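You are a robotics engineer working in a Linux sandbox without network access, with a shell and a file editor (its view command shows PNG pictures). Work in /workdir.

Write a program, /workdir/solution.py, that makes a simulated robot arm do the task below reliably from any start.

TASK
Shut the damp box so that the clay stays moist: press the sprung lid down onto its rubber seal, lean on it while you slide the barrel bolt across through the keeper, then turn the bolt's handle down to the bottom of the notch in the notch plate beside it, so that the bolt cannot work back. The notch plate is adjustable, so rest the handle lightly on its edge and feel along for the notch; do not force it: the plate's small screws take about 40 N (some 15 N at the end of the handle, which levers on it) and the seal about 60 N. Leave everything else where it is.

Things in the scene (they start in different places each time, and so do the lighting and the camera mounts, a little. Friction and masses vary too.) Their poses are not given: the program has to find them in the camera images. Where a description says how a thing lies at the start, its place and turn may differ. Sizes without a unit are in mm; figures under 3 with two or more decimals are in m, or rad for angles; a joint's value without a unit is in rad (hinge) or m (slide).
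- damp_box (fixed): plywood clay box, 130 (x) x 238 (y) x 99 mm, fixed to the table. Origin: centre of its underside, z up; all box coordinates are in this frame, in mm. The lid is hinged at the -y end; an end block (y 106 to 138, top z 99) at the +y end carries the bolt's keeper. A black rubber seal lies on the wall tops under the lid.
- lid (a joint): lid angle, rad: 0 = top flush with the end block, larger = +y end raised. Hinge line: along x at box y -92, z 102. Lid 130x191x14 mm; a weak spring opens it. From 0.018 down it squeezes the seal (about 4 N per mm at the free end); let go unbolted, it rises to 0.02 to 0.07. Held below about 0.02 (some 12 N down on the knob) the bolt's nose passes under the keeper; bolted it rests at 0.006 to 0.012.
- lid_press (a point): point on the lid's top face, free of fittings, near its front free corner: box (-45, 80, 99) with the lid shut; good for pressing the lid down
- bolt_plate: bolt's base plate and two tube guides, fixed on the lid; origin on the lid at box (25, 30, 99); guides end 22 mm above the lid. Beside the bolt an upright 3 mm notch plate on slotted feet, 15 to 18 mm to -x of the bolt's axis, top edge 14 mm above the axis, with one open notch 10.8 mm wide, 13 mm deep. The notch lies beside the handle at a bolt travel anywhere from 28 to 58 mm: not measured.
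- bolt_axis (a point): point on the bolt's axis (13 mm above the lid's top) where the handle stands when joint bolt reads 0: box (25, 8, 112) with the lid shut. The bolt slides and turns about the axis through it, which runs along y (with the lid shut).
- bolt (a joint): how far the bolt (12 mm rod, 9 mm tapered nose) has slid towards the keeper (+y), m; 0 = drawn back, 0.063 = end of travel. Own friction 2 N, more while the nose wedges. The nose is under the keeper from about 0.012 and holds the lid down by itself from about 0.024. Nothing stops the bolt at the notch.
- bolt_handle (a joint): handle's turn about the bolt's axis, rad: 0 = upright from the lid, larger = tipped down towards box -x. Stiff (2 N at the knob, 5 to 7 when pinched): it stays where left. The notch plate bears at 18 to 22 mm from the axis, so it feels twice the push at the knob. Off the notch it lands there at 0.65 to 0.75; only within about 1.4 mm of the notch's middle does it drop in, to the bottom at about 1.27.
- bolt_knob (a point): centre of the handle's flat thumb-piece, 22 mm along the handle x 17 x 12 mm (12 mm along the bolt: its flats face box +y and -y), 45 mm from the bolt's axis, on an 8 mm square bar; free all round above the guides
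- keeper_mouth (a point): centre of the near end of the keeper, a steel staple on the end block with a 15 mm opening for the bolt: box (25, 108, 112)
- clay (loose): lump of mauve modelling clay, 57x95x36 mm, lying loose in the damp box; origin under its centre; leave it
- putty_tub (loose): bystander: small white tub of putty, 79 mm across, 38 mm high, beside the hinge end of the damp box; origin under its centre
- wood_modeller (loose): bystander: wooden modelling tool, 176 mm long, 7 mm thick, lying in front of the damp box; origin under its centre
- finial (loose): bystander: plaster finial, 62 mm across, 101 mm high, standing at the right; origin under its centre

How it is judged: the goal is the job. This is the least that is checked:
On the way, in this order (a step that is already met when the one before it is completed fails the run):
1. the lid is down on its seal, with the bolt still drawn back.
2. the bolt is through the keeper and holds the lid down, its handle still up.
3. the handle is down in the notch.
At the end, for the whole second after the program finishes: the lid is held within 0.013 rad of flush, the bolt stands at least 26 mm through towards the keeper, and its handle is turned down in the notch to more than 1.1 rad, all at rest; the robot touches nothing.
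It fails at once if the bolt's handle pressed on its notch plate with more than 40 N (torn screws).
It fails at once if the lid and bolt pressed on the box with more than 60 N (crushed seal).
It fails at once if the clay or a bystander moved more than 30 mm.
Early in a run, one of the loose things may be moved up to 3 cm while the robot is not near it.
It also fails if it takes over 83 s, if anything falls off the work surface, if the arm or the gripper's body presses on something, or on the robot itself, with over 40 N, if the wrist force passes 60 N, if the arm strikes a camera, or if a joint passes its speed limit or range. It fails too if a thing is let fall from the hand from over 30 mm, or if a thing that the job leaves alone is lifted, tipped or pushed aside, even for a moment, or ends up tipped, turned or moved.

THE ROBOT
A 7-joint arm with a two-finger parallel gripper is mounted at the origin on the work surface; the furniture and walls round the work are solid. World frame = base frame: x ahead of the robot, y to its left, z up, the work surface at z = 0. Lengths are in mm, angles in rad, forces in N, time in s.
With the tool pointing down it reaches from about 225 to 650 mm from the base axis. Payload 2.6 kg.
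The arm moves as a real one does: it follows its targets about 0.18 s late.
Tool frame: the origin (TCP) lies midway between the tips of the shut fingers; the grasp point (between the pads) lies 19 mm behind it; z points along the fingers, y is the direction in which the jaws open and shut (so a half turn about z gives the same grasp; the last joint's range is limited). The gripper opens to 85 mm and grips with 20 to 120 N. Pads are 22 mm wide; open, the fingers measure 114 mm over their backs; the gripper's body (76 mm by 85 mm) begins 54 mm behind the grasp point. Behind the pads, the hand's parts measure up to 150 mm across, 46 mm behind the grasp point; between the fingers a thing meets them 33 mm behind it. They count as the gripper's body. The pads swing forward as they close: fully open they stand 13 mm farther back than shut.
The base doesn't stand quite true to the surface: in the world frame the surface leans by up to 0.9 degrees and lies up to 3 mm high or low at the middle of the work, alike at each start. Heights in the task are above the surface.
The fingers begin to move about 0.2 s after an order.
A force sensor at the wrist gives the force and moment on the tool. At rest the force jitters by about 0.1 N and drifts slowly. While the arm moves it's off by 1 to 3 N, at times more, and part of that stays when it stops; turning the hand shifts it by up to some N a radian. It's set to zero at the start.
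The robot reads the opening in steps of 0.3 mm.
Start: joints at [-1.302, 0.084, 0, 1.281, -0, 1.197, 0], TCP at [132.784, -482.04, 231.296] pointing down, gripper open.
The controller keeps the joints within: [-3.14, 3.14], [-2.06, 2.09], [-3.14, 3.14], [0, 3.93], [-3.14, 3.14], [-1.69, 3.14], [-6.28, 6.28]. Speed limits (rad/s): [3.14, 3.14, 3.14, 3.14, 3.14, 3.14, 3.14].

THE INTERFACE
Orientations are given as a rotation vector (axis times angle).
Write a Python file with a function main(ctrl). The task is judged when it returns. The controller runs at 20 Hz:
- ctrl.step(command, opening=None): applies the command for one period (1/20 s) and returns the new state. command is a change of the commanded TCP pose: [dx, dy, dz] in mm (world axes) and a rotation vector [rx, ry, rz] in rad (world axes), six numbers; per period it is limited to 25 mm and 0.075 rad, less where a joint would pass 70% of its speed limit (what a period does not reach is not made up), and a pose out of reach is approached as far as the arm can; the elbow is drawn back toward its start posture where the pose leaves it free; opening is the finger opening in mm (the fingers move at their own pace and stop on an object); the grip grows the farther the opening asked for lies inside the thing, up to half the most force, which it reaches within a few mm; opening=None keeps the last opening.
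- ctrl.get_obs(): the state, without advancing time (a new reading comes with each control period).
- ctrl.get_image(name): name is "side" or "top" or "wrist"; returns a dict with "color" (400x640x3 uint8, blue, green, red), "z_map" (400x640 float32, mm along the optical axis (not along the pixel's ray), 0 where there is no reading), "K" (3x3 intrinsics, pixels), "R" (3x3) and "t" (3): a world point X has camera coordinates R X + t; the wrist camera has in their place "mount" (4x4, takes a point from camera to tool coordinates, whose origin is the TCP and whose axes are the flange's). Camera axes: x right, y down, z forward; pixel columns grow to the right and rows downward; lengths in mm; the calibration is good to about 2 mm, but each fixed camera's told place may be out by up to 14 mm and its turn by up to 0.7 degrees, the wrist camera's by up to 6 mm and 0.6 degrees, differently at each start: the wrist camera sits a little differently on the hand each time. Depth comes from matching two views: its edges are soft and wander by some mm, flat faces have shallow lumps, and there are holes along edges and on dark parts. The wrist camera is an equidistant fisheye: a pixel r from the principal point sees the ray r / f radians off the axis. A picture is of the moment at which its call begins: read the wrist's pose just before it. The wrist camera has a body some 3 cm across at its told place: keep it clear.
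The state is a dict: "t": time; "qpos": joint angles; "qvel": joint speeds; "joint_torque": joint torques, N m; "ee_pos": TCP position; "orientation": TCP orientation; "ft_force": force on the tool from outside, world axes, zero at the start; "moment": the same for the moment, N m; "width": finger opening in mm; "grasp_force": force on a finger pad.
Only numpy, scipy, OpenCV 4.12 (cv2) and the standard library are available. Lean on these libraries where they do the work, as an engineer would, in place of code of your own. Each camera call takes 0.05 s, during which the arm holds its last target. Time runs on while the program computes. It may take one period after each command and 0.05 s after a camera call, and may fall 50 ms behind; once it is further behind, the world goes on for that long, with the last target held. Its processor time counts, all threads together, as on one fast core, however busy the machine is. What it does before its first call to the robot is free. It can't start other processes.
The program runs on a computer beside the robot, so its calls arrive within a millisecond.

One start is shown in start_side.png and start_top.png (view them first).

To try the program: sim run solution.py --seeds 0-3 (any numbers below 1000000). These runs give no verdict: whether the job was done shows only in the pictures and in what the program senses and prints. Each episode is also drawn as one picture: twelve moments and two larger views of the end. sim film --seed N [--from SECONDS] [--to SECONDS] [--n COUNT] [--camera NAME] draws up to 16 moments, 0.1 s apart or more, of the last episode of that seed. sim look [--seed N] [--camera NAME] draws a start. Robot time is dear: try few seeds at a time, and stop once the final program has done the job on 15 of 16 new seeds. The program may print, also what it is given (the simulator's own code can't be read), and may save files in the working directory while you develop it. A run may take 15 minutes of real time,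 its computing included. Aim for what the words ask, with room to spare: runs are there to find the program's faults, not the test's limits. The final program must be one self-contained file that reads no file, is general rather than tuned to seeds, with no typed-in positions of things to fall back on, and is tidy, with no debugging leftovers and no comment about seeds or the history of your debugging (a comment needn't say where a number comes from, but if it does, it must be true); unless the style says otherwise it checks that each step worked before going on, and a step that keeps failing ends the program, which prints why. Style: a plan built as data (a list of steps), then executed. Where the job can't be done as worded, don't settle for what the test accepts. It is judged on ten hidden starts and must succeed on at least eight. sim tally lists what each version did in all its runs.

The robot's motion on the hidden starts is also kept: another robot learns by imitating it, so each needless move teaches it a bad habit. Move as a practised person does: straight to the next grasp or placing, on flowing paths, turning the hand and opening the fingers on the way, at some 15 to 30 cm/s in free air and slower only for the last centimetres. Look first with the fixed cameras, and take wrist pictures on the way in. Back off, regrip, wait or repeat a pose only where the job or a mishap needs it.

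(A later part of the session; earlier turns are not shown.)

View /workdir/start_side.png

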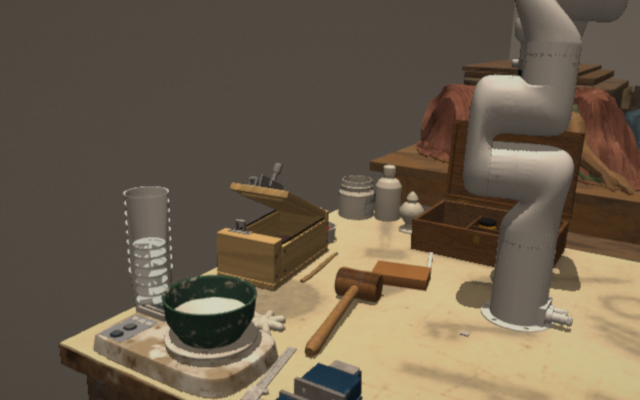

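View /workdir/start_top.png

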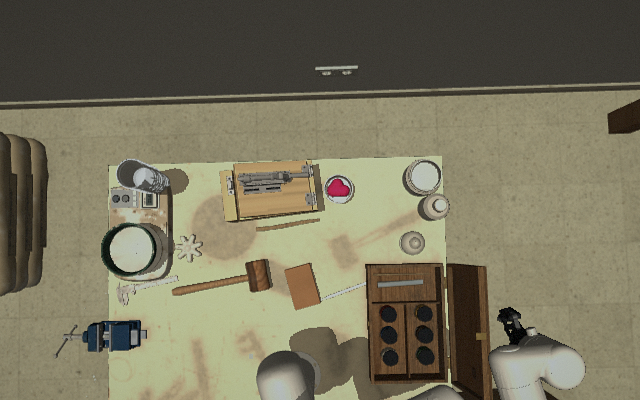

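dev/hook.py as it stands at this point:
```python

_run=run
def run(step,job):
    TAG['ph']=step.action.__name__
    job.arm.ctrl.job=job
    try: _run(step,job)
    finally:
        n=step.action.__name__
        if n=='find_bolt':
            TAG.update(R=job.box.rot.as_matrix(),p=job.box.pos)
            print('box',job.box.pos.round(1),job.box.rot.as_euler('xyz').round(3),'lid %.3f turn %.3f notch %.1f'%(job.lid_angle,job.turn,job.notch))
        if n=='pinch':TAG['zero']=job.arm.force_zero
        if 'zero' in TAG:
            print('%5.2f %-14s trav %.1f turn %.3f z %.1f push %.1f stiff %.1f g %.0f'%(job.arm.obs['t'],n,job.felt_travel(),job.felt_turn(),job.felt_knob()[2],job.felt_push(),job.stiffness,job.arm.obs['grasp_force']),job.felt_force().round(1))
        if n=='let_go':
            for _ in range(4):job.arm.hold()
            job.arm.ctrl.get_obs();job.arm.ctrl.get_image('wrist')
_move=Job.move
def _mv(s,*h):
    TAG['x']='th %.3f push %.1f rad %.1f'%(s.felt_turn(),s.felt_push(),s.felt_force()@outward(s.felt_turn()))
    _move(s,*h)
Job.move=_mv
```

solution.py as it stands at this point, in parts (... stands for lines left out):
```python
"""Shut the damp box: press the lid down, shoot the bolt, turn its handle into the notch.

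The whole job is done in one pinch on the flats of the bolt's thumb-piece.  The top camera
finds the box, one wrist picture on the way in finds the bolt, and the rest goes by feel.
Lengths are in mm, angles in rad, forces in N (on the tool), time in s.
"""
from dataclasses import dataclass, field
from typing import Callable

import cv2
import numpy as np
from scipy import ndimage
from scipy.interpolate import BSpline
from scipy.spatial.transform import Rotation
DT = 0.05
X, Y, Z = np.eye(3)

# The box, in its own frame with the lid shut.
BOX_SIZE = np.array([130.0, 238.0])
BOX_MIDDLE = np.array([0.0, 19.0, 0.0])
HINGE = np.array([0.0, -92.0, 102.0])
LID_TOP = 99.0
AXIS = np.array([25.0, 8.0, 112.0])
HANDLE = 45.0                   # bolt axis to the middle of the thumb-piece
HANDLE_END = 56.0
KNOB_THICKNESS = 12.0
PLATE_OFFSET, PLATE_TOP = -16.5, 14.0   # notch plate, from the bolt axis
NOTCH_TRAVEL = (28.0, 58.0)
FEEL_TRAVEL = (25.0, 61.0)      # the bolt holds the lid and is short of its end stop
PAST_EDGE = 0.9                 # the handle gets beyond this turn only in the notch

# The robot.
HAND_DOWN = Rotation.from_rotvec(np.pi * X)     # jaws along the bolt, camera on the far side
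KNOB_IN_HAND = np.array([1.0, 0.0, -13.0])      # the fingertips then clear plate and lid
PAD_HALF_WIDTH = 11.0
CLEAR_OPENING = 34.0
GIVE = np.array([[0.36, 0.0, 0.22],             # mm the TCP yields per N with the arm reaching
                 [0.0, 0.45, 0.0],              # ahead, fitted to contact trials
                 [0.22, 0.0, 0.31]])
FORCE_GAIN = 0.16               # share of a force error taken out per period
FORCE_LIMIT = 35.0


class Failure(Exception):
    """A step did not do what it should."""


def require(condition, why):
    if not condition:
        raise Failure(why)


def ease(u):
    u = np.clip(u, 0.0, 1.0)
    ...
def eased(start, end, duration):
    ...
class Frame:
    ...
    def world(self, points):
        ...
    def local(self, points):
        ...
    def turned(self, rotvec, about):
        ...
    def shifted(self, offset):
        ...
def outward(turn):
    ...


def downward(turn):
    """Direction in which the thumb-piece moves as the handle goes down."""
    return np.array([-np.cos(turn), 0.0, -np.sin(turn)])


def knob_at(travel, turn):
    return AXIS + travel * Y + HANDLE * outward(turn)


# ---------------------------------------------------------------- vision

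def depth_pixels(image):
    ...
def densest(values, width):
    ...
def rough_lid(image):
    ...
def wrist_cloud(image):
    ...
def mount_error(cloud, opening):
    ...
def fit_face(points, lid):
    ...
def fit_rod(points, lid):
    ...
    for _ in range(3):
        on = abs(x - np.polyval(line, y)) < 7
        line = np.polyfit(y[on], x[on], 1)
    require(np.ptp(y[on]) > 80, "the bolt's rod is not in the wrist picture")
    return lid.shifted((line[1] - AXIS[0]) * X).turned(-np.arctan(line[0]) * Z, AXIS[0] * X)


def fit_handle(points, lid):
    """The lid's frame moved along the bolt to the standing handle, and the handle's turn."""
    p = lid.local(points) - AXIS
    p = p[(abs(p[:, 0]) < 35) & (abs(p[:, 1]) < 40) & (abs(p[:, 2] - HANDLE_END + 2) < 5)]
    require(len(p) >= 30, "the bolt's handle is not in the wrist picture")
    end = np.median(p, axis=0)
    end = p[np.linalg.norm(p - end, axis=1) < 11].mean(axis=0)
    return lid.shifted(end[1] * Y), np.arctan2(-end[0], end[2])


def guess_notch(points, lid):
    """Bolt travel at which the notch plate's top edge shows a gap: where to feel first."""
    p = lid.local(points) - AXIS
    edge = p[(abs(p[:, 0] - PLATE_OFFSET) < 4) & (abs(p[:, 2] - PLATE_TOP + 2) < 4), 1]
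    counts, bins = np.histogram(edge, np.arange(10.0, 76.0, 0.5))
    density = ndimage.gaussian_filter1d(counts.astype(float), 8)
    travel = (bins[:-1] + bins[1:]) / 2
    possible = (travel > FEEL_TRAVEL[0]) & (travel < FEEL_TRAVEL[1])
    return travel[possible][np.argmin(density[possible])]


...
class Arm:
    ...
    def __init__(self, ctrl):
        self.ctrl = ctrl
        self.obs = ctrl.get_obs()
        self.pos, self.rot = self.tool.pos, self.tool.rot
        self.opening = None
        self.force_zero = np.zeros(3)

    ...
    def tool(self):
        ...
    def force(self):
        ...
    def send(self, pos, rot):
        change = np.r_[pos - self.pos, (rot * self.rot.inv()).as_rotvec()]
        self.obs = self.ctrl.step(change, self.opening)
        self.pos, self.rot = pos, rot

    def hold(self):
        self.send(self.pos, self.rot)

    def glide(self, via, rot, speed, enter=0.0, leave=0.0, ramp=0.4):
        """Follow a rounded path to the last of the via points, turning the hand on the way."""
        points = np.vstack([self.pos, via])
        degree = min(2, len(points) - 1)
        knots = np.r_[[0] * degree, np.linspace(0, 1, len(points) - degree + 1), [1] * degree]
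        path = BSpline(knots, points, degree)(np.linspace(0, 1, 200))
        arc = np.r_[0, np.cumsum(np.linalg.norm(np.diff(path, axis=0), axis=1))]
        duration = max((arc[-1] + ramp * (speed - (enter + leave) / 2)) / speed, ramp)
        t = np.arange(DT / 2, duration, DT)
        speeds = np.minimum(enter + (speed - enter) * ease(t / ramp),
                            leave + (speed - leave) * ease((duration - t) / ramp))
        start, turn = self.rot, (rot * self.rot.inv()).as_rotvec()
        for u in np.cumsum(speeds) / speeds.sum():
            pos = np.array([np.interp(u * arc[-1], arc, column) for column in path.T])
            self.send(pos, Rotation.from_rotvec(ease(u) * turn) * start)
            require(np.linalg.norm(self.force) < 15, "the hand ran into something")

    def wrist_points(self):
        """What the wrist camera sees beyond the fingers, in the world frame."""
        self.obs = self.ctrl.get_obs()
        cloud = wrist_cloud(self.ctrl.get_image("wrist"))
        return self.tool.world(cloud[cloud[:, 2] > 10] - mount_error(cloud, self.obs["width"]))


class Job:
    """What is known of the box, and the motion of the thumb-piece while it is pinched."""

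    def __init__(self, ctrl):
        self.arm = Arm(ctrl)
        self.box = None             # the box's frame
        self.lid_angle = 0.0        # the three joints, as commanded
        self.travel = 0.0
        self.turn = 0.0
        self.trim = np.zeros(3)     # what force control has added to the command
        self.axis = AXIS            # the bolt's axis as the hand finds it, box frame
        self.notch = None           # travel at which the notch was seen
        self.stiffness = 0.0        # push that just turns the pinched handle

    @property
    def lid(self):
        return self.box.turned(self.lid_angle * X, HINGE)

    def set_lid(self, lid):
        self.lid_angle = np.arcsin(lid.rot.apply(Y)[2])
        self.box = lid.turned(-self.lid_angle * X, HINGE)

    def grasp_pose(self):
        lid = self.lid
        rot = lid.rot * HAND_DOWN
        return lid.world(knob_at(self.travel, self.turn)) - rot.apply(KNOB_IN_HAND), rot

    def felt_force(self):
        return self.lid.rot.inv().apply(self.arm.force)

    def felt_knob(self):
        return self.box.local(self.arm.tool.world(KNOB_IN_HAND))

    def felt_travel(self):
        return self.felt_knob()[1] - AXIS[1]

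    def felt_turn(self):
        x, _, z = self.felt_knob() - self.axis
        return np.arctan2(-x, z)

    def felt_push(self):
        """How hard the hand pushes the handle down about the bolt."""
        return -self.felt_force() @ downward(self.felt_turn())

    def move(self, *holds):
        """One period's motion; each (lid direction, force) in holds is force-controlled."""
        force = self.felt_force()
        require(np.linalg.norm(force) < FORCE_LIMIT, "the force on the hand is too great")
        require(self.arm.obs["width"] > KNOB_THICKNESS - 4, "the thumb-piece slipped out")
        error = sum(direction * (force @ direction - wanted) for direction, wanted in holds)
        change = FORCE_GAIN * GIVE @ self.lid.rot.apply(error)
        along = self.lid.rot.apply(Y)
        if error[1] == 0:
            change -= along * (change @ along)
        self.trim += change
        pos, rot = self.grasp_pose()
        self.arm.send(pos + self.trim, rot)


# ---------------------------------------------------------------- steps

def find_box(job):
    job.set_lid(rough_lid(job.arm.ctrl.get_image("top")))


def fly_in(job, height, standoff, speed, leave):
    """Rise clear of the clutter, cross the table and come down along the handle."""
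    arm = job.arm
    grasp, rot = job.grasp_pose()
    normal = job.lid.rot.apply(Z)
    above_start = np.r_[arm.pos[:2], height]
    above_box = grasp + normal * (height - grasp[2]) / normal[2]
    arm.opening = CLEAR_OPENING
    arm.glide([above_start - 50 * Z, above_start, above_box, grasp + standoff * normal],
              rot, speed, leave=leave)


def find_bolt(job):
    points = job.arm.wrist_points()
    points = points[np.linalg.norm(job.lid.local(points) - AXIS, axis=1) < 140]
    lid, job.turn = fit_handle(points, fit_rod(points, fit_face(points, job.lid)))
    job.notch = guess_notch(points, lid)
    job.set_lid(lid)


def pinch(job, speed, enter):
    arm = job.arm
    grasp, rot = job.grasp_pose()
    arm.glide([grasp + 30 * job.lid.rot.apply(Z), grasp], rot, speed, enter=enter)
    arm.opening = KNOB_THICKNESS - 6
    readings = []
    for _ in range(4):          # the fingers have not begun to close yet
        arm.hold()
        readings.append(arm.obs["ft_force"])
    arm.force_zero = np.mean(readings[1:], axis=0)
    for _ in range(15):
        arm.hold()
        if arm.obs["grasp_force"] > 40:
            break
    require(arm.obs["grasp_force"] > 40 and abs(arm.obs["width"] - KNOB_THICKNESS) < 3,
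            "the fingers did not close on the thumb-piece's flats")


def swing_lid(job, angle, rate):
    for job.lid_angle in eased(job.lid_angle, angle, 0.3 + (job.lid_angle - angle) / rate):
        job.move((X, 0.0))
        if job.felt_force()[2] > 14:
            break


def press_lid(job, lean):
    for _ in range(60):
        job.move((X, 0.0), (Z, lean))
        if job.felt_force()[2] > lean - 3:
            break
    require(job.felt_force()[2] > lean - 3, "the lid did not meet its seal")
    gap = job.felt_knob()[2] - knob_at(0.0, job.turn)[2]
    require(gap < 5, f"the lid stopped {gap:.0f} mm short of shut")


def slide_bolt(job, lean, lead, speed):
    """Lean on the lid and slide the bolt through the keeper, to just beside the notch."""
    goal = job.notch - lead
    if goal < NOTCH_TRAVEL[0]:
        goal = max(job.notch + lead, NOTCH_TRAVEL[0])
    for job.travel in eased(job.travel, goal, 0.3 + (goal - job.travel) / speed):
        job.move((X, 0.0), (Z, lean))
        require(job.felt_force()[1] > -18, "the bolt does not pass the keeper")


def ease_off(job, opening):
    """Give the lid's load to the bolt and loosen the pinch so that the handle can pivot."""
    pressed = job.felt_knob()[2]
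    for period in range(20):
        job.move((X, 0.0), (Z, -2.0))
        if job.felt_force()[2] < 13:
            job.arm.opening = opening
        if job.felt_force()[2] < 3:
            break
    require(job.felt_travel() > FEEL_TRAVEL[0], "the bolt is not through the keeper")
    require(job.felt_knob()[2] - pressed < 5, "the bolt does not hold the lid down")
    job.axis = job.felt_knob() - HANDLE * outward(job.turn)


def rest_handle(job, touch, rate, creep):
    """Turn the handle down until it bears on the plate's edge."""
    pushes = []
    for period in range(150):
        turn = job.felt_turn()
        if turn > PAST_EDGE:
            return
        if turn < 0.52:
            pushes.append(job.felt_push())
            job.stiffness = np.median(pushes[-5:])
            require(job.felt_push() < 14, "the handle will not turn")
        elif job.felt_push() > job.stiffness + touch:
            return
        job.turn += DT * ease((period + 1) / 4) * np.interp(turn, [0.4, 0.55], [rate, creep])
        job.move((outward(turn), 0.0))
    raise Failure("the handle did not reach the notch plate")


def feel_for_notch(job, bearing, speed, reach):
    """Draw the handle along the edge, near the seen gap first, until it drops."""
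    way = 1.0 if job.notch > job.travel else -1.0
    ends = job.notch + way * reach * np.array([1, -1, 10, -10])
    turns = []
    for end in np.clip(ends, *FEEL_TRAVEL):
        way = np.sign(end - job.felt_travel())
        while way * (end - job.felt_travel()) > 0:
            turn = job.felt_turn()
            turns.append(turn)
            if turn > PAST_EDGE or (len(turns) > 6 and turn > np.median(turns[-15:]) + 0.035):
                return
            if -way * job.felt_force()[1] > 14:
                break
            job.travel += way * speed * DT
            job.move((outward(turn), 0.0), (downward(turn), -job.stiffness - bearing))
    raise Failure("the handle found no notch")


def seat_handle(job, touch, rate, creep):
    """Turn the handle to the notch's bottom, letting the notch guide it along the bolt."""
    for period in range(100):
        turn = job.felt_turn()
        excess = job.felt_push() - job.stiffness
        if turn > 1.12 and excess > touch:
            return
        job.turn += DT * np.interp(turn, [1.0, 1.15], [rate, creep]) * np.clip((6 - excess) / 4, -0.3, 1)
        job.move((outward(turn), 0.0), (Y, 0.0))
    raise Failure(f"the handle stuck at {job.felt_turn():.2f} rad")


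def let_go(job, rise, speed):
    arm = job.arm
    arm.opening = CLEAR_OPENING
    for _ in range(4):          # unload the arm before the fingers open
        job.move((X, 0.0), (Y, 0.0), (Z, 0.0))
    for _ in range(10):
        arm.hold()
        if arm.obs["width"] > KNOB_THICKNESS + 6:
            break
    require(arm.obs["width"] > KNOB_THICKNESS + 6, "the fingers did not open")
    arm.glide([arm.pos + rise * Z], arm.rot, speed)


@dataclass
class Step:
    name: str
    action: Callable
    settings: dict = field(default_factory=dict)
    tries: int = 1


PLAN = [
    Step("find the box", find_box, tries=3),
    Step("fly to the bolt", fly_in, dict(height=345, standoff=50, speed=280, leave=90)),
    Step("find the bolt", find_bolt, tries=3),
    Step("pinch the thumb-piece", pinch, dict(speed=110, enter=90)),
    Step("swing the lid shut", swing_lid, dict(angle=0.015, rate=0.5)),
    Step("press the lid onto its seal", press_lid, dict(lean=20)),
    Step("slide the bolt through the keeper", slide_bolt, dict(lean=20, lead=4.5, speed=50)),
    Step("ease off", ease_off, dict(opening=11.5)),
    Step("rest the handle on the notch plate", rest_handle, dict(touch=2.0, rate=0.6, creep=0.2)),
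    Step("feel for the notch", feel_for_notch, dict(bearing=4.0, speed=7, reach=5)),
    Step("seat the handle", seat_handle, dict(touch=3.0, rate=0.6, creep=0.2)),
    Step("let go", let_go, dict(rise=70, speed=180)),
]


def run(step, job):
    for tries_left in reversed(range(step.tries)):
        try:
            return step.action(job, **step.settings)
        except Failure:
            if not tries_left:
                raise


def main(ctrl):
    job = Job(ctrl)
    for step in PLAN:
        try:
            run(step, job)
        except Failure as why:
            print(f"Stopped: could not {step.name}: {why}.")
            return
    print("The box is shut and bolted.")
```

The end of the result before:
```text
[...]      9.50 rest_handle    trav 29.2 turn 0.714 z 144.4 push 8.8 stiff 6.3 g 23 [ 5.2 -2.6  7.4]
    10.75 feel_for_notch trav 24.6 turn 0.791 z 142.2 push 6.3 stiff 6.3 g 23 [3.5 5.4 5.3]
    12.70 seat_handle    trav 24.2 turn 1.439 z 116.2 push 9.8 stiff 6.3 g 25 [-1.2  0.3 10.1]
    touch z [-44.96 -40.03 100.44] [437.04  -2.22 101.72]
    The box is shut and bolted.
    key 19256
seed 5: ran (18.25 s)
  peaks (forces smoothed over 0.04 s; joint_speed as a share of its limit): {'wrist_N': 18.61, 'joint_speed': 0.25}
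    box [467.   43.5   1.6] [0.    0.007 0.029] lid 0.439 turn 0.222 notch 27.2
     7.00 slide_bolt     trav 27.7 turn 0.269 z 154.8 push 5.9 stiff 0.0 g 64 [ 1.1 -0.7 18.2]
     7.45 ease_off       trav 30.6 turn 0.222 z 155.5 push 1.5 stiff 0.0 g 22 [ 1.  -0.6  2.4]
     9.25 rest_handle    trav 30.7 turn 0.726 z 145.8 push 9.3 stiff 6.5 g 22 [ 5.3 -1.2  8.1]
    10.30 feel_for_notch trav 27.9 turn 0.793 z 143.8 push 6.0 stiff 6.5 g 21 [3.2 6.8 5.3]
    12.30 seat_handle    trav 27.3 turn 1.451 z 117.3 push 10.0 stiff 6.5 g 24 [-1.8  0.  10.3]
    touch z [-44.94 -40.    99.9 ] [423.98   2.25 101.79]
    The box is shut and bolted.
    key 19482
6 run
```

```bash
cd /workdir; cat > dev/v5.py <<'E'
import sys,pickle,numpy as np,cv2
sys.path.insert(0,'.')
from solution import *
np.set_printoptions(precision=2,suppress=True,linewidth=200)
cm=lambda x:cv2.applyColorMap(np.clip(x*255,0,255).astype('u1')[:,None],cv2.COLORMAP_TURBO)[:,0]
def draw(P,i,j,lo,size,sc,col):
    img=np.zeros((int(size[1]*sc),int(size[0]*sc),3),'u1')
    for p,c in zip(P,col): cv2.circle(img,(int((p[i]-lo[0])*sc),int((p[j]-lo[1])*sc)),1,[int(x) for x in c],-1)
    return img
def pts(o,im):
    c=wrist_cloud(im);e=mount_error(c,o['width'])
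    return Frame(Rotation.from_rotvec(o['orientation']),o['ee_pos']).world(c[c[:,2]>10]-e),e
rows=[]
for k in sys.argv[1:]:
    log,ims=pickle.load(open('data/run_%s.pkl'%k,'rb'))
    lid=rough_lid(ims[0][2]);P,e=pts(*ims[1][1:])
    lid,t=fit_handle(P,fit_rod(P,fit_face(P,lid)))
    p=lid.local(P);f=p[(abs(p[:,2]-99)<2.5)&(abs(p[:,1])<125)]
    edges=[np.percentile(f[abs(f[:,0]-x)<2.5,1],99.5) for x in(-50,-40,-30,-20,-10,0,45,55) if (abs(f[:,0]-x)<2.5).any()]
    print(k,e,'edge',np.array(edges),np.median(edges))
    Q=p[(abs(p[:,0])<80)&(abs(p[:,1])<120)&(p[:,2]>85)];Q=Q[np.argsort(Q[:,2])]
    a=draw(Q,1,0,(-110,-70),(220,140),2.1,cm((Q[:,2]-90)/45))
    ang=np.arcsin(lid.rot.apply(Y)[2]);box=lid.turned(-ang*X,HINGE)
    P,e=pts(*ims[-1][1:]);l2=fit_rod(P,fit_face(P,box));p=l2.local(P)
    Q=p[(abs(p[:,0])<80)&(abs(p[:,1])<150)&(p[:,2]>85)];Q=Q[np.argsort(Q[:,2])]
    b=draw(Q,1,0,(-80,-70),(220,140),2.1,cm((Q[:,2]-90)/45))
    q=p-AXIS;kn=q[(q[:,0]<-36)&(q[:,0]>-52)&(q[:,2]>0)&(q[:,2]<45)&(q[:,1]>10)&(q[:,1]<70)];y=densest(kn[:,1],8)
    S=q[(abs(q[:,1]-y)<3)&(abs(q[:,0])<70)&(q[:,2]>-20)&(q[:,2]<60)]
    c=draw(S*[1,1,-1],0,2,(-65,-40),(85,58.9),5,cm(S[:,1]*0+.5))
    for th,col in((1.27,(255,255,255)),(1.1,(0,0,255))):
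        u=outward(th);n=-downward(th);pl=[u*34+n*8.5,u*56+n*8.5,u*56-n*8.5,u*34-n*8.5]
        cv2.polylines(c,[np.array([[(v[0]+65)*5,(-v[2]+40)*5] for v in pl],'i4')],True,col)
    d=cv2.resize(ims[-1][2]['color'][110:290,200:440],(392,294))
    rows.append(np.hstack([a,b,c[:294],d]))
cv2.imwrite('pics/a.png',np.vstack(rows))
E
python3 dev/v5.py 19420 18995 19563 19615 19256 19482
```

View /workdir/pics/a.png

```text
19420 [-2.22  2.56  0.  ] edge [96.67 98.27 96.46 98.31 98.59 97.76 96.51 97.15] 97.45110744634412
18995 [-1.59 -3.44  0.  ] edge [97.17 96.25 97.46 94.93 95.96 66.25 94.64 94.92] 95.44573736370427
19563 [-3.29  0.96  0.  ] edge [95.59 95.51 95.3  95.95 94.44 58.14 94.86 94.48] 95.08080538617602
19615 [0.74 0.98 0.  ] edge [93.38 94.25 93.29 93.98 95.43 92.79 94.35 94.51] 94.11891515881206
19256 [2.34 0.4  0.  ] edge [93.42 92.6  90.84 91.43 93.31 93.05 93.85 91.31] 92.82518163286285
19482 [5.32 1.36 0.  ] edge [95.11 96.24 96.24 95.58 95.47 96.3  95.33 95.78] 95.67921120051778
```

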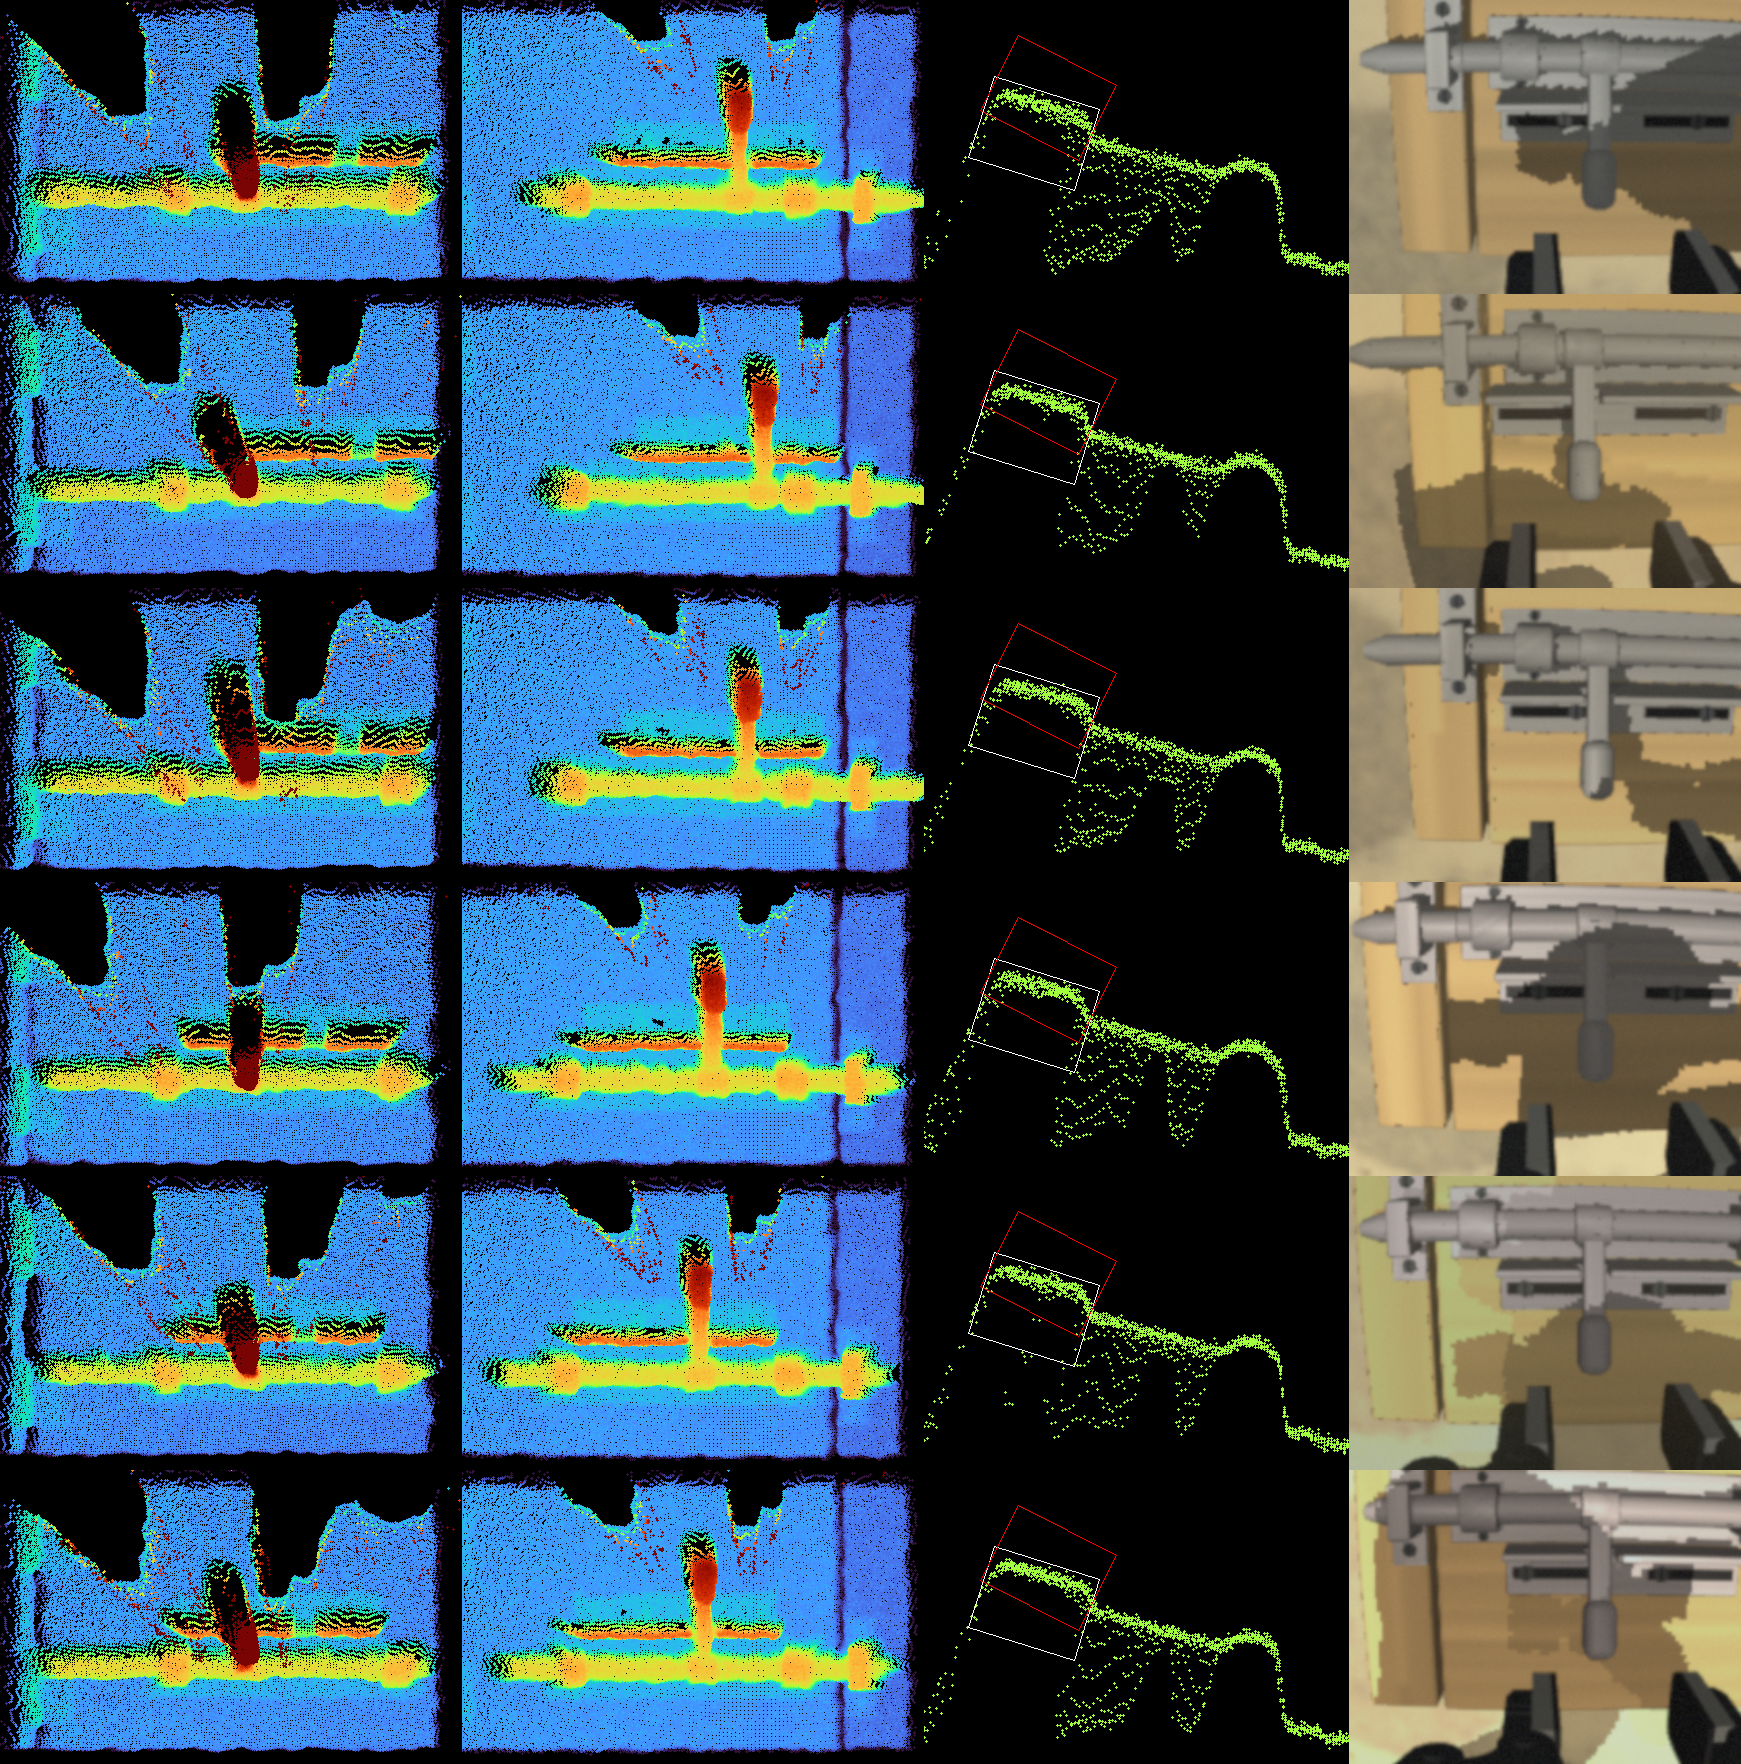

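```bash
cd /workdir; python3 - <<'E'
s=open('solution.py').read()
def rep(a,b):
    global s
    assert s.count(a)==1,a
    s=s.replace(a,b)
def between(a,b,new):
    global s
    i=s.index(a);j=s.index(b,i) if b else len(s)
    s=s[:i]+new+s[j:]
between("LID_TOP = 99.0","class Failure",'''LID_TOP = 99.0
LID_END = 99.0                  # y of the lid's free edge
AXIS = np.array([25.0, 8.0, 112.0])     # on the bolt's axis, at the handle with no travel
HANDLE_END = 56.0               # from the axis
PIVOT = 52.0                    # from the axis to where the thumb-piece pivots between the pads
KNOB_THICKNESS, KNOB_WIDTH = 12.0, 17.0
PLATE_OFFSET, PLATE_TOP = -16.5, 14.0   # notch plate, from the axis
WELL_THROUGH = 31.0             # travel at which the bolt holds the lid with room to spare
FEEL_TRAVEL = (24.0, 62.0)      # where the notch may be, allowing for errors of measurement
SHORT_OF_EDGE = 0.52            # up to this turn the handle is clear of the plate
PAST_EDGE = 0.9                 # it gets beyond this turn only in the notch
SEATED = 1.2                    # and beyond this only near the notch's bottom

# The robot.
HAND_DOWN = Rotation.from_rotvec(np.pi * X)     # jaws along the bolt, camera on its +x side
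PIVOT_IN_HAND = np.array([0.0, 0.0, -17.0])     # the fingertips then clear plate and lid
PAD_HALF_WIDTH = 11.0
CLEAR_OPENING = 34.0
GIVE = np.array([[0.36, 0.0, 0.22],             # mm the TCP yields per N with the arm reaching
                 [0.0, 0.45, 0.0],              # ahead, fitted to contact trials
                 [0.22, 0.0, 0.31]])
FORCE_GAIN = 0.16               # share of a force error taken out per period
BUMP_FORCE = 15.0               # limit in free air
WORK_FORCE = 38.0               # limit with the thumb-piece in hand


''')
between("def eased","# ------",'''def smooth_shares(duration):
    """Shares of a move, one a period, that run smoothly up to 1."""
    count = max(int(np.ceil(duration / DT)), 1)
    return ease(np.arange(1, count + 1) / count)


''')
between("def knob_at","# ------",'''def pivot_at(travel, turn):
    return AXIS + travel * Y + PIVOT * outward(turn)


''')
between("def fit_handle","def guess_notch",'''def fit_free_edge(points, lid):
    """The lid's frame moved along the bolt until it agrees with the lid's free edge."""
    p = lid.local(points)
    p = p[(abs(p[:, 2] - LID_TOP) < 2.5) & (abs(p[:, 1] - LID_END) < 35)]
    strips = [p[abs(p[:, 0] - x) < 4, 1] for x in (-48, -32, -16, -4, 46, 56)]
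    ends = [np.percentile(strip, 99) for strip in strips if len(strip) >= 20]
    require(len(ends) >= 3, "the lid's free edge is not in the wrist picture")
    return lid.shifted((np.median(ends) - LID_END) * Y)


def standing_handle(points, lid):
    """The bolt's travel and turn, from the end of the standing handle."""
    p = lid.local(points) - AXIS
    p = p[(abs(p[:, 0]) < 35) & (abs(p[:, 1]) < 30) & (abs(p[:, 2] - HANDLE_END + 2) < 5)]
    require(len(p) >= 30, "the bolt's handle is not in the wrist picture")
    distance = np.linalg.norm(p - np.median(p, axis=0), axis=1)
    x, y, z = p[distance < distance.min() + 11].mean(axis=0)
    return y, np.arctan2(-x, z)


def lying_handle(points, lid, travel):
    """The handle's turn, from the upper side of the thumb-piece once it is turned down."""
    p = lid.local(points) - AXIS
    p = p[(abs(p[:, 0] + 42) < 6) & (abs(p[:, 1] - travel) < 6) & (abs(p[:, 2] - 30) < 25)]
    require(len(p) >= 20, "the handle is not in the wrist picture")
    x, _, z = np.median(p, axis=0)
    return np.arctan2(-x, z) + np.arcsin(KNOB_WIDTH / 2 / np.hypot(x, z))


''')
rep("np.arange(10.0, 76.0, 0.5)","np.arange(10.0, 78.0, 0.5)")
rep("< 15, \"the hand ran","< BUMP_FORCE, \"the hand ran")
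rep('''        self.force_zero = np.zeros(3)
''','''        self.force_zero = np.zeros(3)
''')
rep('''    def glide(self, via, rot, speed, enter=0.0, leave=0.0, ramp=0.4):
        """Follow a rounded path to the last of the via points, turning the hand on the way."""
''','''    def glide(self, via, rot, speed, enter=0.0, leave=0.0, limit=BUMP_FORCE):
        """Follow a rounded path to the last via point, turning the hand on the way.

        enter and leave are the speeds at the two ends, so that glides can be chained.
        """
        ramp = 0.4
''')
rep("< BUMP_FORCE, \"the hand ran","< limit, \"the hand ran")
between("class Job:",None,'''class Job:
    """What is known of the box, and the motion of the thumb-piece while it is pinched."""

    def __init__(self, ctrl):
        self.arm = Arm(ctrl)
        self.box = None             # the box's frame
        self.lid_angle = 0.0        # the three joints, as commanded
        self.travel = 0.0
        self.turn = 0.0
        self.trim = np.zeros(3)     # what force control has added to the command
        self.lean = 0.0             # force that holds the lid down
        self.axis = AXIS            # the bolt's axis as the hand finds it, box frame
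        self.notch = None           # travel at which the notch is expected
        self.drag = 0.0             # push that just turns the pinched handle

    @property
    def lid(self):
        return self.box.turned(self.lid_angle * X, HINGE)

    def set_lid(self, lid):
        self.lid_angle = np.arcsin(lid.rot.apply(Y)[2])
        self.box = lid.turned(-self.lid_angle * X, HINGE)

    def pinch_pose(self):
        lid = self.lid
        rot = lid.rot * HAND_DOWN
        return lid.world(pivot_at(self.travel, self.turn)) - rot.apply(PIVOT_IN_HAND), rot

    def points_near_bolt(self):
        points = self.arm.wrist_points()
        return points[np.linalg.norm(self.lid.local(points) - AXIS, axis=1) < 160]

    def felt_force(self):
        return self.lid.rot.inv().apply(self.arm.force)

    def felt_pivot(self):
        return self.box.local(self.arm.tool.world(PIVOT_IN_HAND))

    def felt_travel(self):
        return self.felt_pivot()[1] - AXIS[1]

    def felt_turn(self):
        x, _, z = self.felt_pivot() - self.axis
        return np.arctan2(-x, z)

    def felt_push(self):
        """How hard the hand pushes the handle down about the bolt."""
        return -self.felt_force() @ downward(self.felt_turn())

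    def move(self, *holds):
        """One period's motion; each (direction, force) in holds is force-controlled."""
        force = self.felt_force()
        require(np.linalg.norm(force) < WORK_FORCE, "the force on the hand is too great")
        error = sum(direction * (force @ direction - wanted) for direction, wanted in holds)
        axes = self.lid.rot.as_matrix()
        give = axes.T @ GIVE @ axes
        give[1, [0, 2]] = 0.0       # forces across the bolt are not to shift it along
        self.trim += FORCE_GAIN * axes @ give @ error
        pos, rot = self.pinch_pose()
        self.arm.send(pos + self.trim, rot)

    def move_leaning(self, lean):
        """One period's motion, pressing down along the handle so as not to turn it."""
        self.move((downward(self.turn), 0.0), (outward(self.turn), lean))


# ---------------------------------------------------------------- steps

def find_box(job):
    job.set_lid(rough_lid(job.arm.ctrl.get_image("top")))


def fly_in(job, height, standoff, speed, leave):
    """Rise clear of the clutter, cross the table and come down along the handle."""
    arm = job.arm
    goal, rot = job.pinch_pose()
    normal = job.lid.rot.apply(Z)
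    above_start = np.r_[arm.pos[:2], height]
    above_box = goal + normal * (height - goal[2]) / normal[2]
    arm.opening = CLEAR_OPENING
    arm.glide([(arm.pos + above_start) / 2, above_start, above_box, goal + standoff * normal],
              rot, speed, leave=leave)


def find_bolt(job):
    points = job.points_near_bolt()
    lid = fit_free_edge(points, fit_rod(points, fit_face(points, job.lid)))
    job.travel, job.turn = standing_handle(points, lid)
    job.notch = guess_notch(points, lid)
    job.set_lid(lid)


def pinch(job, speed, enter):
    arm = job.arm
    goal, rot = job.pinch_pose()
    arm.glide([goal + 30 * job.lid.rot.apply(Z), goal], rot, speed, enter=enter)
    arm.opening = KNOB_THICKNESS - 6
    readings = []
    for _ in range(4):          # zero the force sensor before the fingers start to close
        arm.hold()
        readings.append(arm.obs["ft_force"])
    arm.force_zero = np.mean(readings[1:], axis=0)
    for _ in range(15):
        arm.hold()
        if arm.obs["grasp_force"] > 40:
            break
    require(arm.obs["grasp_force"] > 40 and abs(arm.obs["width"] - KNOB_THICKNESS) < 3,
            "the fingers did not close on the thumb-piece's flats")


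def swing_lid(job, angle, travel, rate):
    """Carry the lid down to its seal, keeping the bolt drawn back."""
    start = np.array([job.lid_angle, job.travel])
    change = [angle, min(travel, job.travel)] - start
    for share in smooth_shares(0.3 + abs(change[0]) / rate):
        job.lid_angle, job.travel = start + share * change
        job.move((X, 0.0))
        if job.felt_force()[2] > 14:
            break


def press_lid(job, lean):
    job.lean = lean
    for _ in range(60):
        job.move_leaning(lean)
        if job.felt_force()[2] > 0.8 * lean:
            break
    else:
        raise Failure("the lid did not meet its seal")
    gap = job.felt_pivot()[2] - pivot_at(0.0, job.turn)[2]
    require(abs(gap) < 8, f"the lid stopped {gap:.0f} mm from where it should be shut")


def slide_to(job, goal, speed, limit):
    start = job.travel
    for share in smooth_shares(0.3 + abs(goal - start) / speed):
        job.travel = start + share * (goal - start)
        job.move_leaning(job.lean)
        require(abs(job.felt_force()[1]) < limit, "the bolt is blocked")


def shoot_bolt(job, lead, speed, limit):
    """Lean on the lid and slide the bolt through the keeper, to just beside the notch."""
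    goal = job.notch - lead
    if goal < WELL_THROUGH:
        goal = max(job.notch + lead, WELL_THROUGH)
    slide_to(job, goal, speed, limit)


def ease_off(job, opening):
    """Give the lid's load to the bolt and loosen the pinch so that the handle can pivot."""
    pressed = job.felt_pivot()[2]
    for _ in range(30):
        job.move_leaning(-2.0)
        if job.felt_force()[2] < 13:
            job.arm.opening = opening
        if job.felt_force()[2] < 3:
            break
    require(job.felt_travel() > WELL_THROUGH - 4, "the bolt is not through the keeper")
    require(job.felt_pivot()[2] - pressed < 5, "the bolt does not hold the lid down")
    require(job.arm.obs["grasp_force"] > 8, "the thumb-piece slipped out of the fingers")
    job.axis = job.felt_pivot() - PIVOT * outward(job.turn)


def rest_handle(job, touch, rate, creep):
    """Turn the handle down until it bears on the plate's edge, or goes straight in."""
    pushes = []
    for period in range(100):
        turn, push = job.felt_turn(), job.felt_push()
        if turn < SHORT_OF_EDGE:
            require(push < 13, "the handle will not turn")
            pushes.append(push)
            job.drag = np.median(pushes[-5:])
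        elif turn > PAST_EDGE or push > job.drag + touch:
            return
        pace = np.interp(turn, [SHORT_OF_EDGE - 0.15, SHORT_OF_EDGE], [rate, creep])
        job.turn += DT * pace * ease((period + 1) / 4)
        job.move((outward(turn), 0.0))
    raise Failure("the handle did not reach the notch plate")


def feel_for_notch(job, bearing, speed, reach):
    """Draw the handle along the edge until it drops: first near the seen gap, then all along."""
    way = 1.0 if job.notch > job.travel else -1.0
    ends = job.notch + way * np.array([reach, -reach, -np.inf, np.inf])
    turns = []
    for end in np.clip(ends, *FEEL_TRAVEL):
        way = np.sign(end - job.felt_travel())
        while way * (end - job.felt_travel()) > 0 and -way * job.felt_force()[1] < 14:
            turn = job.felt_turn()
            turns.append(turn)
            if turn > PAST_EDGE or (len(turns) > 6 and turn > np.median(turns[-15:]) + 0.03):
                return
            job.travel += way * speed * DT
            job.move((outward(turn), 0.0), (downward(turn), -job.drag - bearing))
    raise Failure("the handle dropped nowhere along the plate")


def seat_handle(job, touch, rate, creep):
    """Turn the handle to the notch's bottom, letting the notch guide it along the bolt."""
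    stalled = 0
    for _ in range(100):
        turn, excess = job.felt_turn(), job.felt_push() - job.drag
        if turn > SEATED and excess > touch:
            return
        stalled = stalled + 1 if excess > touch else 0
        if stalled > 20:
            break
        pace = np.interp(turn, [SEATED - 0.15, SEATED], [rate, creep])
        job.turn += DT * pace * np.clip((2 * touch - excess) / (1.5 * touch), -0.3, 1.0)
        job.move((outward(turn), 0.0), (Y, 0.0))
    raise Failure(f"the handle stuck at {job.felt_turn():.2f} rad")


def let_go(job, rise, speed):
    """Open the fingers, unloading the arm until they move, and lift the hand clear."""
    arm = job.arm
    arm.opening = CLEAR_OPENING
    for _ in range(4):
        if np.linalg.norm(arm.force) < WORK_FORCE:
            job.move((X, 0.0), (Y, 0.0), (Z, 0.0))
    for _ in range(15):
        arm.hold()
        if arm.obs["width"] > KNOB_THICKNESS + 6:
            break
    else:
        raise Failure("the fingers did not open")
    arm.glide([arm.pos + rise * job.lid.rot.apply(Z)], arm.rot, speed, limit=WORK_FORCE)
    job.trim[:] = 0.0


def inspect(job):
    points = job.points_near_bolt()
    lid = fit_rod(points, fit_face(points, job.box))
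    require(lid.rot.apply(Y)[2] < 0.04, "the lid has come up")
    turn = lying_handle(points, lid, job.felt_travel())
    require(turn > SEATED, f"the handle is seen at only {turn:.2f} rad")


# ---------------------------------------------------------------- plan

@dataclass
class Step:
    name: str
    action: Callable
    settings: dict = field(default_factory=dict)
    tries: int = 1
    before_retry: tuple = ()


FIND_BOLT = Step("find the bolt", find_bolt, tries=3)
FEEL = Step("feel for the notch", feel_for_notch, dict(bearing=4.0, speed=7, reach=5))
LET_GO = Step("let go", let_go, dict(rise=70, speed=180))

PLAN = [
    Step("find the box", find_box, tries=3),
    Step("fly to the bolt", fly_in, dict(height=345, standoff=60, speed=280, leave=100)),
    FIND_BOLT,
    Step("pinch the thumb-piece", pinch, dict(speed=120, enter=100),
         tries=3, before_retry=(LET_GO, FIND_BOLT)),
    Step("swing the lid shut", swing_lid, dict(angle=0.015, travel=2.0, rate=0.5)),
    Step("press the lid onto its seal", press_lid, dict(lean=23)),
    Step("slide the bolt through the keeper", shoot_bolt, dict(lead=4.5, speed=50, limit=16),
         tries=2, before_retry=(
             Step("draw the bolt back", slide_to, dict(goal=4.0, speed=50, limit=28)),
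             Step("press the lid harder", press_lid, dict(lean=30)))),
    Step("ease off", ease_off, dict(opening=KNOB_THICKNESS - 0.5)),
    Step("rest the handle on the plate", rest_handle, dict(touch=2.0, rate=0.7, creep=0.18)),
    FEEL,
    Step("seat the handle", seat_handle, dict(touch=2.5, rate=0.6, creep=0.18),
         tries=3, before_retry=(FEEL,)),
    LET_GO,
    Step("see that the box is bolted", inspect, tries=3),
]


def run(step, job):
    for attempt in range(1, step.tries + 1):
        try:
            return step.action(job, **step.settings)
        except Failure as why:
            if attempt == step.tries:
                raise Failure(f"could not {step.name}: {why}") from None
            print(f"Trying again to {step.name}: {why}.")
        for remedy in step.before_retry:
            run(remedy, job)


def main(ctrl):
    job = Job(ctrl)
    try:
        for step in PLAN:
            run(step, job)
    except Failure as why:
        print(f"Stopped, {why}.")
        if job.arm.opening not in (None, CLEAR_OPENING):
            with suppress(Failure):
                run(LET_GO, job)
        return
    print("The lid is bolted down and the handle is in its notch.")
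''')
rep("from dataclasses","from contextlib import suppress\nfrom dataclasses")
open('solution.py','w').write(s)
E
cat > dev/hook.py <<'E'

_run=run
OUT=[]
def run(step,job):
    TAG['ph']=n=step.action.__name__
    i0=len(job.arm.ctrl.log)
    try: _run(step,job)
    finally:
        if n=='find_bolt':
            TAG.update(R=job.box.rot.as_matrix(),p=job.box.pos)
            print('box',job.box.pos.round(1),job.box.rot.as_euler('xyz').round(3),'lid %.3f trav %.1f turn %.3f notch %.1f'%(job.lid_angle,job.travel,job.turn,job.notch))
        if n=='pinch':TAG['zero']=job.arm.force_zero
        if 'zero' in TAG and n not in('pinch','swing_lid','let_go','inspect'):
            F=np.array([job.box.rot.inv().apply(l[2]['ft_force']-job.arm.force_zero) for l in job.arm.ctrl.log[i0-1:]])
            print('%5.2f %-14s trav %.1f turn %.3f z %.1f push %.1f drag %.1f g %.0f max'%(job.arm.obs['t'],n,job.felt_travel(),job.felt_turn(),job.felt_pivot()[2],job.felt_push(),job.drag,job.arm.obs['grasp_force']),abs(F).max(0).round(1))
_move=Job.move
def _mv(s,*h):
    TAG['x']='th %.3f push %.1f rad %.1f'%(s.felt_turn(),s.felt_push(),s.felt_force()@outward(s.felt_turn()))
    _move(s,*h)
Job.move=_mv
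_ly=lying_handle
def lying_handle(points,lid,travel):
    t=_ly(points,lid,travel);p=lid.local(points)
    b=p[(abs(p[:,0]+25)<25)&(abs(p[:,1]-122)<9)&(abs(p[:,2]-99)<8)]
    print('SEEN turn %.3f lid %.4f'%(t,(99-np.median(b[:,2]))/214));return t
E
cat solution.py dev/hook.py dev/rec.py > dev/t.py; sim run dev/t.py --seeds 4-9 | grep -v -e drawn -e printed
```

```text
seed 4: ran (14.5 s)
  peaks (forces smoothed over 0.04 s; joint_speed as a share of its limit): {'wrist_N': 20.34, 'joint_speed': 0.26}
    box [472.8  41.7  -1.3] [ 0.    -0.001  0.224] lid 0.481 trav 6.4 turn 0.167 notch 33.2
     6.00 press_lid      trav 1.6 turn 0.194 z 163.5 push 0.9 drag 0.0 g 64 max [ 2.8  2.2 19. ]
     7.05 shoot_bolt     trav 33.1 turn 0.201 z 162.7 push 1.5 drag 0.0 g 64 max [ 3.5  2.8 21.1]
     7.55 ease_off       trav 36.1 turn 0.167 z 164.0 push 0.0 drag 0.0 g 62 max [ 3.   2.4 21. ]
     9.05 rest_handle    trav 36.2 turn 0.663 z 154.1 push 8.6 drag 6.3 g 21 max [7.2 3.  6.5]
    10.55 feel_for_notch trav 30.1 turn 0.732 z 151.8 push 6.0 drag 6.3 g 20 max [ 7.6 10.7  7. ]
    12.05 seat_handle    trav 29.5 turn 1.335 z 125.2 push 8.9 drag 6.3 g 22 max [3.7 5.3 9.2]
    SEEN turn 1.332 lid 0.0129
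    The lid is bolted down and the handle is in its notch.
    key 19256
seed 5: ran (14.0 s)
  peaks (forces smoothed over 0.04 s; joint_speed as a share of its limit): {'wrist_N': 21.21, 'joint_speed': 0.25}
    box [4.675e+02 4.050e+01 3.000e-01] [0.    0.007 0.029] lid 0.439 trav 3.4 turn 0.216 notch 30.8
     5.85 press_lid      trav 1.5 turn 0.232 z 163.6 push 0.9 drag 0.0 g 64 max [ 3.5  0.9 18.8]
     6.85 shoot_bolt     trav 31.3 turn 0.240 z 162.9 push 1.4 drag 0.0 g 64 max [ 4.9  1.9 21.1]
     7.35 ease_off       trav 34.1 turn 0.216 z 163.9 push 0.0 drag 0.0 g 20 max [ 3.8  1.1 20.1]
     8.85 rest_handle    trav 34.2 turn 0.673 z 154.1 push 8.6 drag 6.1 g 20 max [7.1 1.1 6.6]
    10.05 feel_for_notch trav 30.2 turn 0.739 z 152.0 push 5.8 drag 6.1 g 19 max [ 8.3 12.7  7.1]
    11.55 seat_handle    trav 29.8 turn 1.335 z 125.5 push 9.0 drag 6.1 g 21 max [2.6 6.9 9.4]
    SEEN turn 1.334 lid 0.0136
    The lid is bolted down and the handle is in its notch.
    key 19482
seed 6: ran (14.85 s)
  peaks (forces smoothed over 0.04 s; joint_speed as a share of its limit): {'wrist_N': 21.34, 'joint_speed': 0.25}
    box [493.5  14.6   6.6] [0.    0.013 0.13 ] lid 0.459 trav 1.1 turn 0.038 notch 42.2
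     5.95 press_lid      trav 1.0 turn 0.067 z 164.4 push 1.8 drag 0.0 g 63 max [ 1.3  1.7 18.9]
     7.00 shoot_bolt     trav 33.1 turn 0.075 z 163.5 push 1.5 drag 0.0 g 64 max [ 0.6  3.2 21.3]
     7.55 ease_off       trav 36.1 turn 0.038 z 164.8 push -0.7 drag 0.0 g 17 max [ 1.5  2.6 21.2]
     9.55 rest_handle    trav 36.2 turn 0.714 z 152.8 push 6.9 drag 4.4 g 17 max [4.8 3.3 6. ]
    10.70 feel_for_notch trav 41.6 turn 0.769 z 151.0 push 4.1 drag 4.4 g 17 max [ 6.4 10.   6.4]
    12.40 seat_handle    trav 42.9 turn 1.387 z 122.8 push 7.3 drag 4.4 g 18 max [2.3 5.2 7.7]
    SEEN turn 1.332 lid 0.0127
    The lid is bolted down and the handle is in its notch.
    key 19760
seed 7: ran (14.3 s)
  peaks (forces smoothed over 0.04 s; joint_speed as a share of its limit): {'wrist_N': 21.51, 'joint_speed': 0.25}
    box [487.7  98.3   3.7] [0.    0.013 0.102] lid 0.352 trav 2.2 turn 0.159 notch 28.8
     6.10 press_lid      trav 2.0 turn 0.176 z 163.9 push 1.2 drag 0.0 g 64 max [ 2.1  1.4 19. ]
     7.05 shoot_bolt     trav 29.2 turn 0.176 z 163.4 push 1.4 drag 0.0 g 64 max [ 2.9  2.4 21.3]
     7.60 ease_off       trav 32.0 turn 0.159 z 164.3 push -0.2 drag 0.0 g 18 max [ 2.2  1.6 20.4]
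    10.40 rest_handle    trav 32.3 turn 0.908 z 145.6 push 5.5 drag 4.8 g 18 max [6.4 1.5 5.9]
    10.40 feel_for_notch trav 32.3 turn 0.908 z 145.6 push 5.5 drag 4.8 g 18 max [1.4 1.5 5.9]
    11.85 seat_handle    trav 32.4 turn 1.393 z 122.5 push 7.4 drag 4.8 g 20 max [1.7 1.5 7.7]
    SEEN turn 1.344 lid 0.0133
    The lid is bolted down and the handle is in its notch.
    key 19444
seed 8: ran (14.5 s)
  peaks (forces smoothed over 0.04 s; joint_speed as a share of its limit): {'wrist_N': 20.34, 'joint_speed': 0.25}
    box [451.7  70.7   3.2] [ 0.     0.01  -0.122] lid 0.519 trav 0.5 turn 0.084 notch 35.8
     6.10 press_lid      trav 0.2 turn 0.112 z 163.4 push 2.0 drag 0.0 g 64 max [ 2.2  2.  18.8]
     7.05 shoot_bolt     trav 28.0 turn 0.115 z 162.8 push 2.1 drag 0.0 g 64 max [ 1.2  2.5 21.4]
     7.55 ease_off       trav 30.6 turn 0.084 z 163.6 push 0.3 drag 0.0 g 19 max [ 0.8  2.  20.6]
     9.40 rest_handle    trav 30.8 turn 0.699 z 152.3 push 7.9 drag 5.2 g 19 max [5.2 2.  6.5]
    10.40 feel_for_notch trav 35.0 turn 0.758 z 150.4 push 4.9 drag 5.2 g 19 max [5.7 7.9 8.1]
    12.05 seat_handle    trav 35.8 turn 1.370 z 122.7 push 7.9 drag 5.2 g 20 max [3.5 4.5 8.2]
    SEEN turn 1.336 lid 0.0131
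    The lid is bolted down and the handle is in its notch.
    key 19622
seed 9: ran (14.45 s)
  peaks (forces smoothed over 0.04 s; joint_speed as a share of its limit): {'wrist_N': 21.47, 'joint_speed': 0.25}
    box [494.7  66.6   1.9] [0.    0.007 0.112] lid 0.368 trav 5.9 turn 0.266 notch 58.2
     6.15 press_lid      trav 2.2 turn 0.281 z 162.6 push 0.8 drag 0.0 g 64 max [ 4.5  2.1 18.6]
     7.50 shoot_bolt     trav 50.0 turn 0.286 z 161.6 push 1.2 drag 0.0 g 64 max [ 5.4  2.8 20.8]
     8.10 ease_off       trav 52.5 turn 0.266 z 163.0 push -0.6 drag 0.0 g 18 max [ 4.4  2.2 19.7]
     9.55 rest_handle    trav 52.6 turn 0.675 z 154.0 push 7.6 drag 5.3 g 19 max [6.  1.8 5.9]
    10.55 feel_for_notch trav 57.3 turn 0.730 z 152.2 push 5.7 drag 5.3 g 19 max [6.8 8.9 6.8]
    12.00 seat_handle    trav 59.1 turn 1.325 z 125.9 push 8.1 drag 5.3 g 20 max [3.5 3.1 8.4]
    SEEN turn 1.336 lid 0.0209
    The lid is bolted down and the handle is in its notch.
    key 19470
6 run
```

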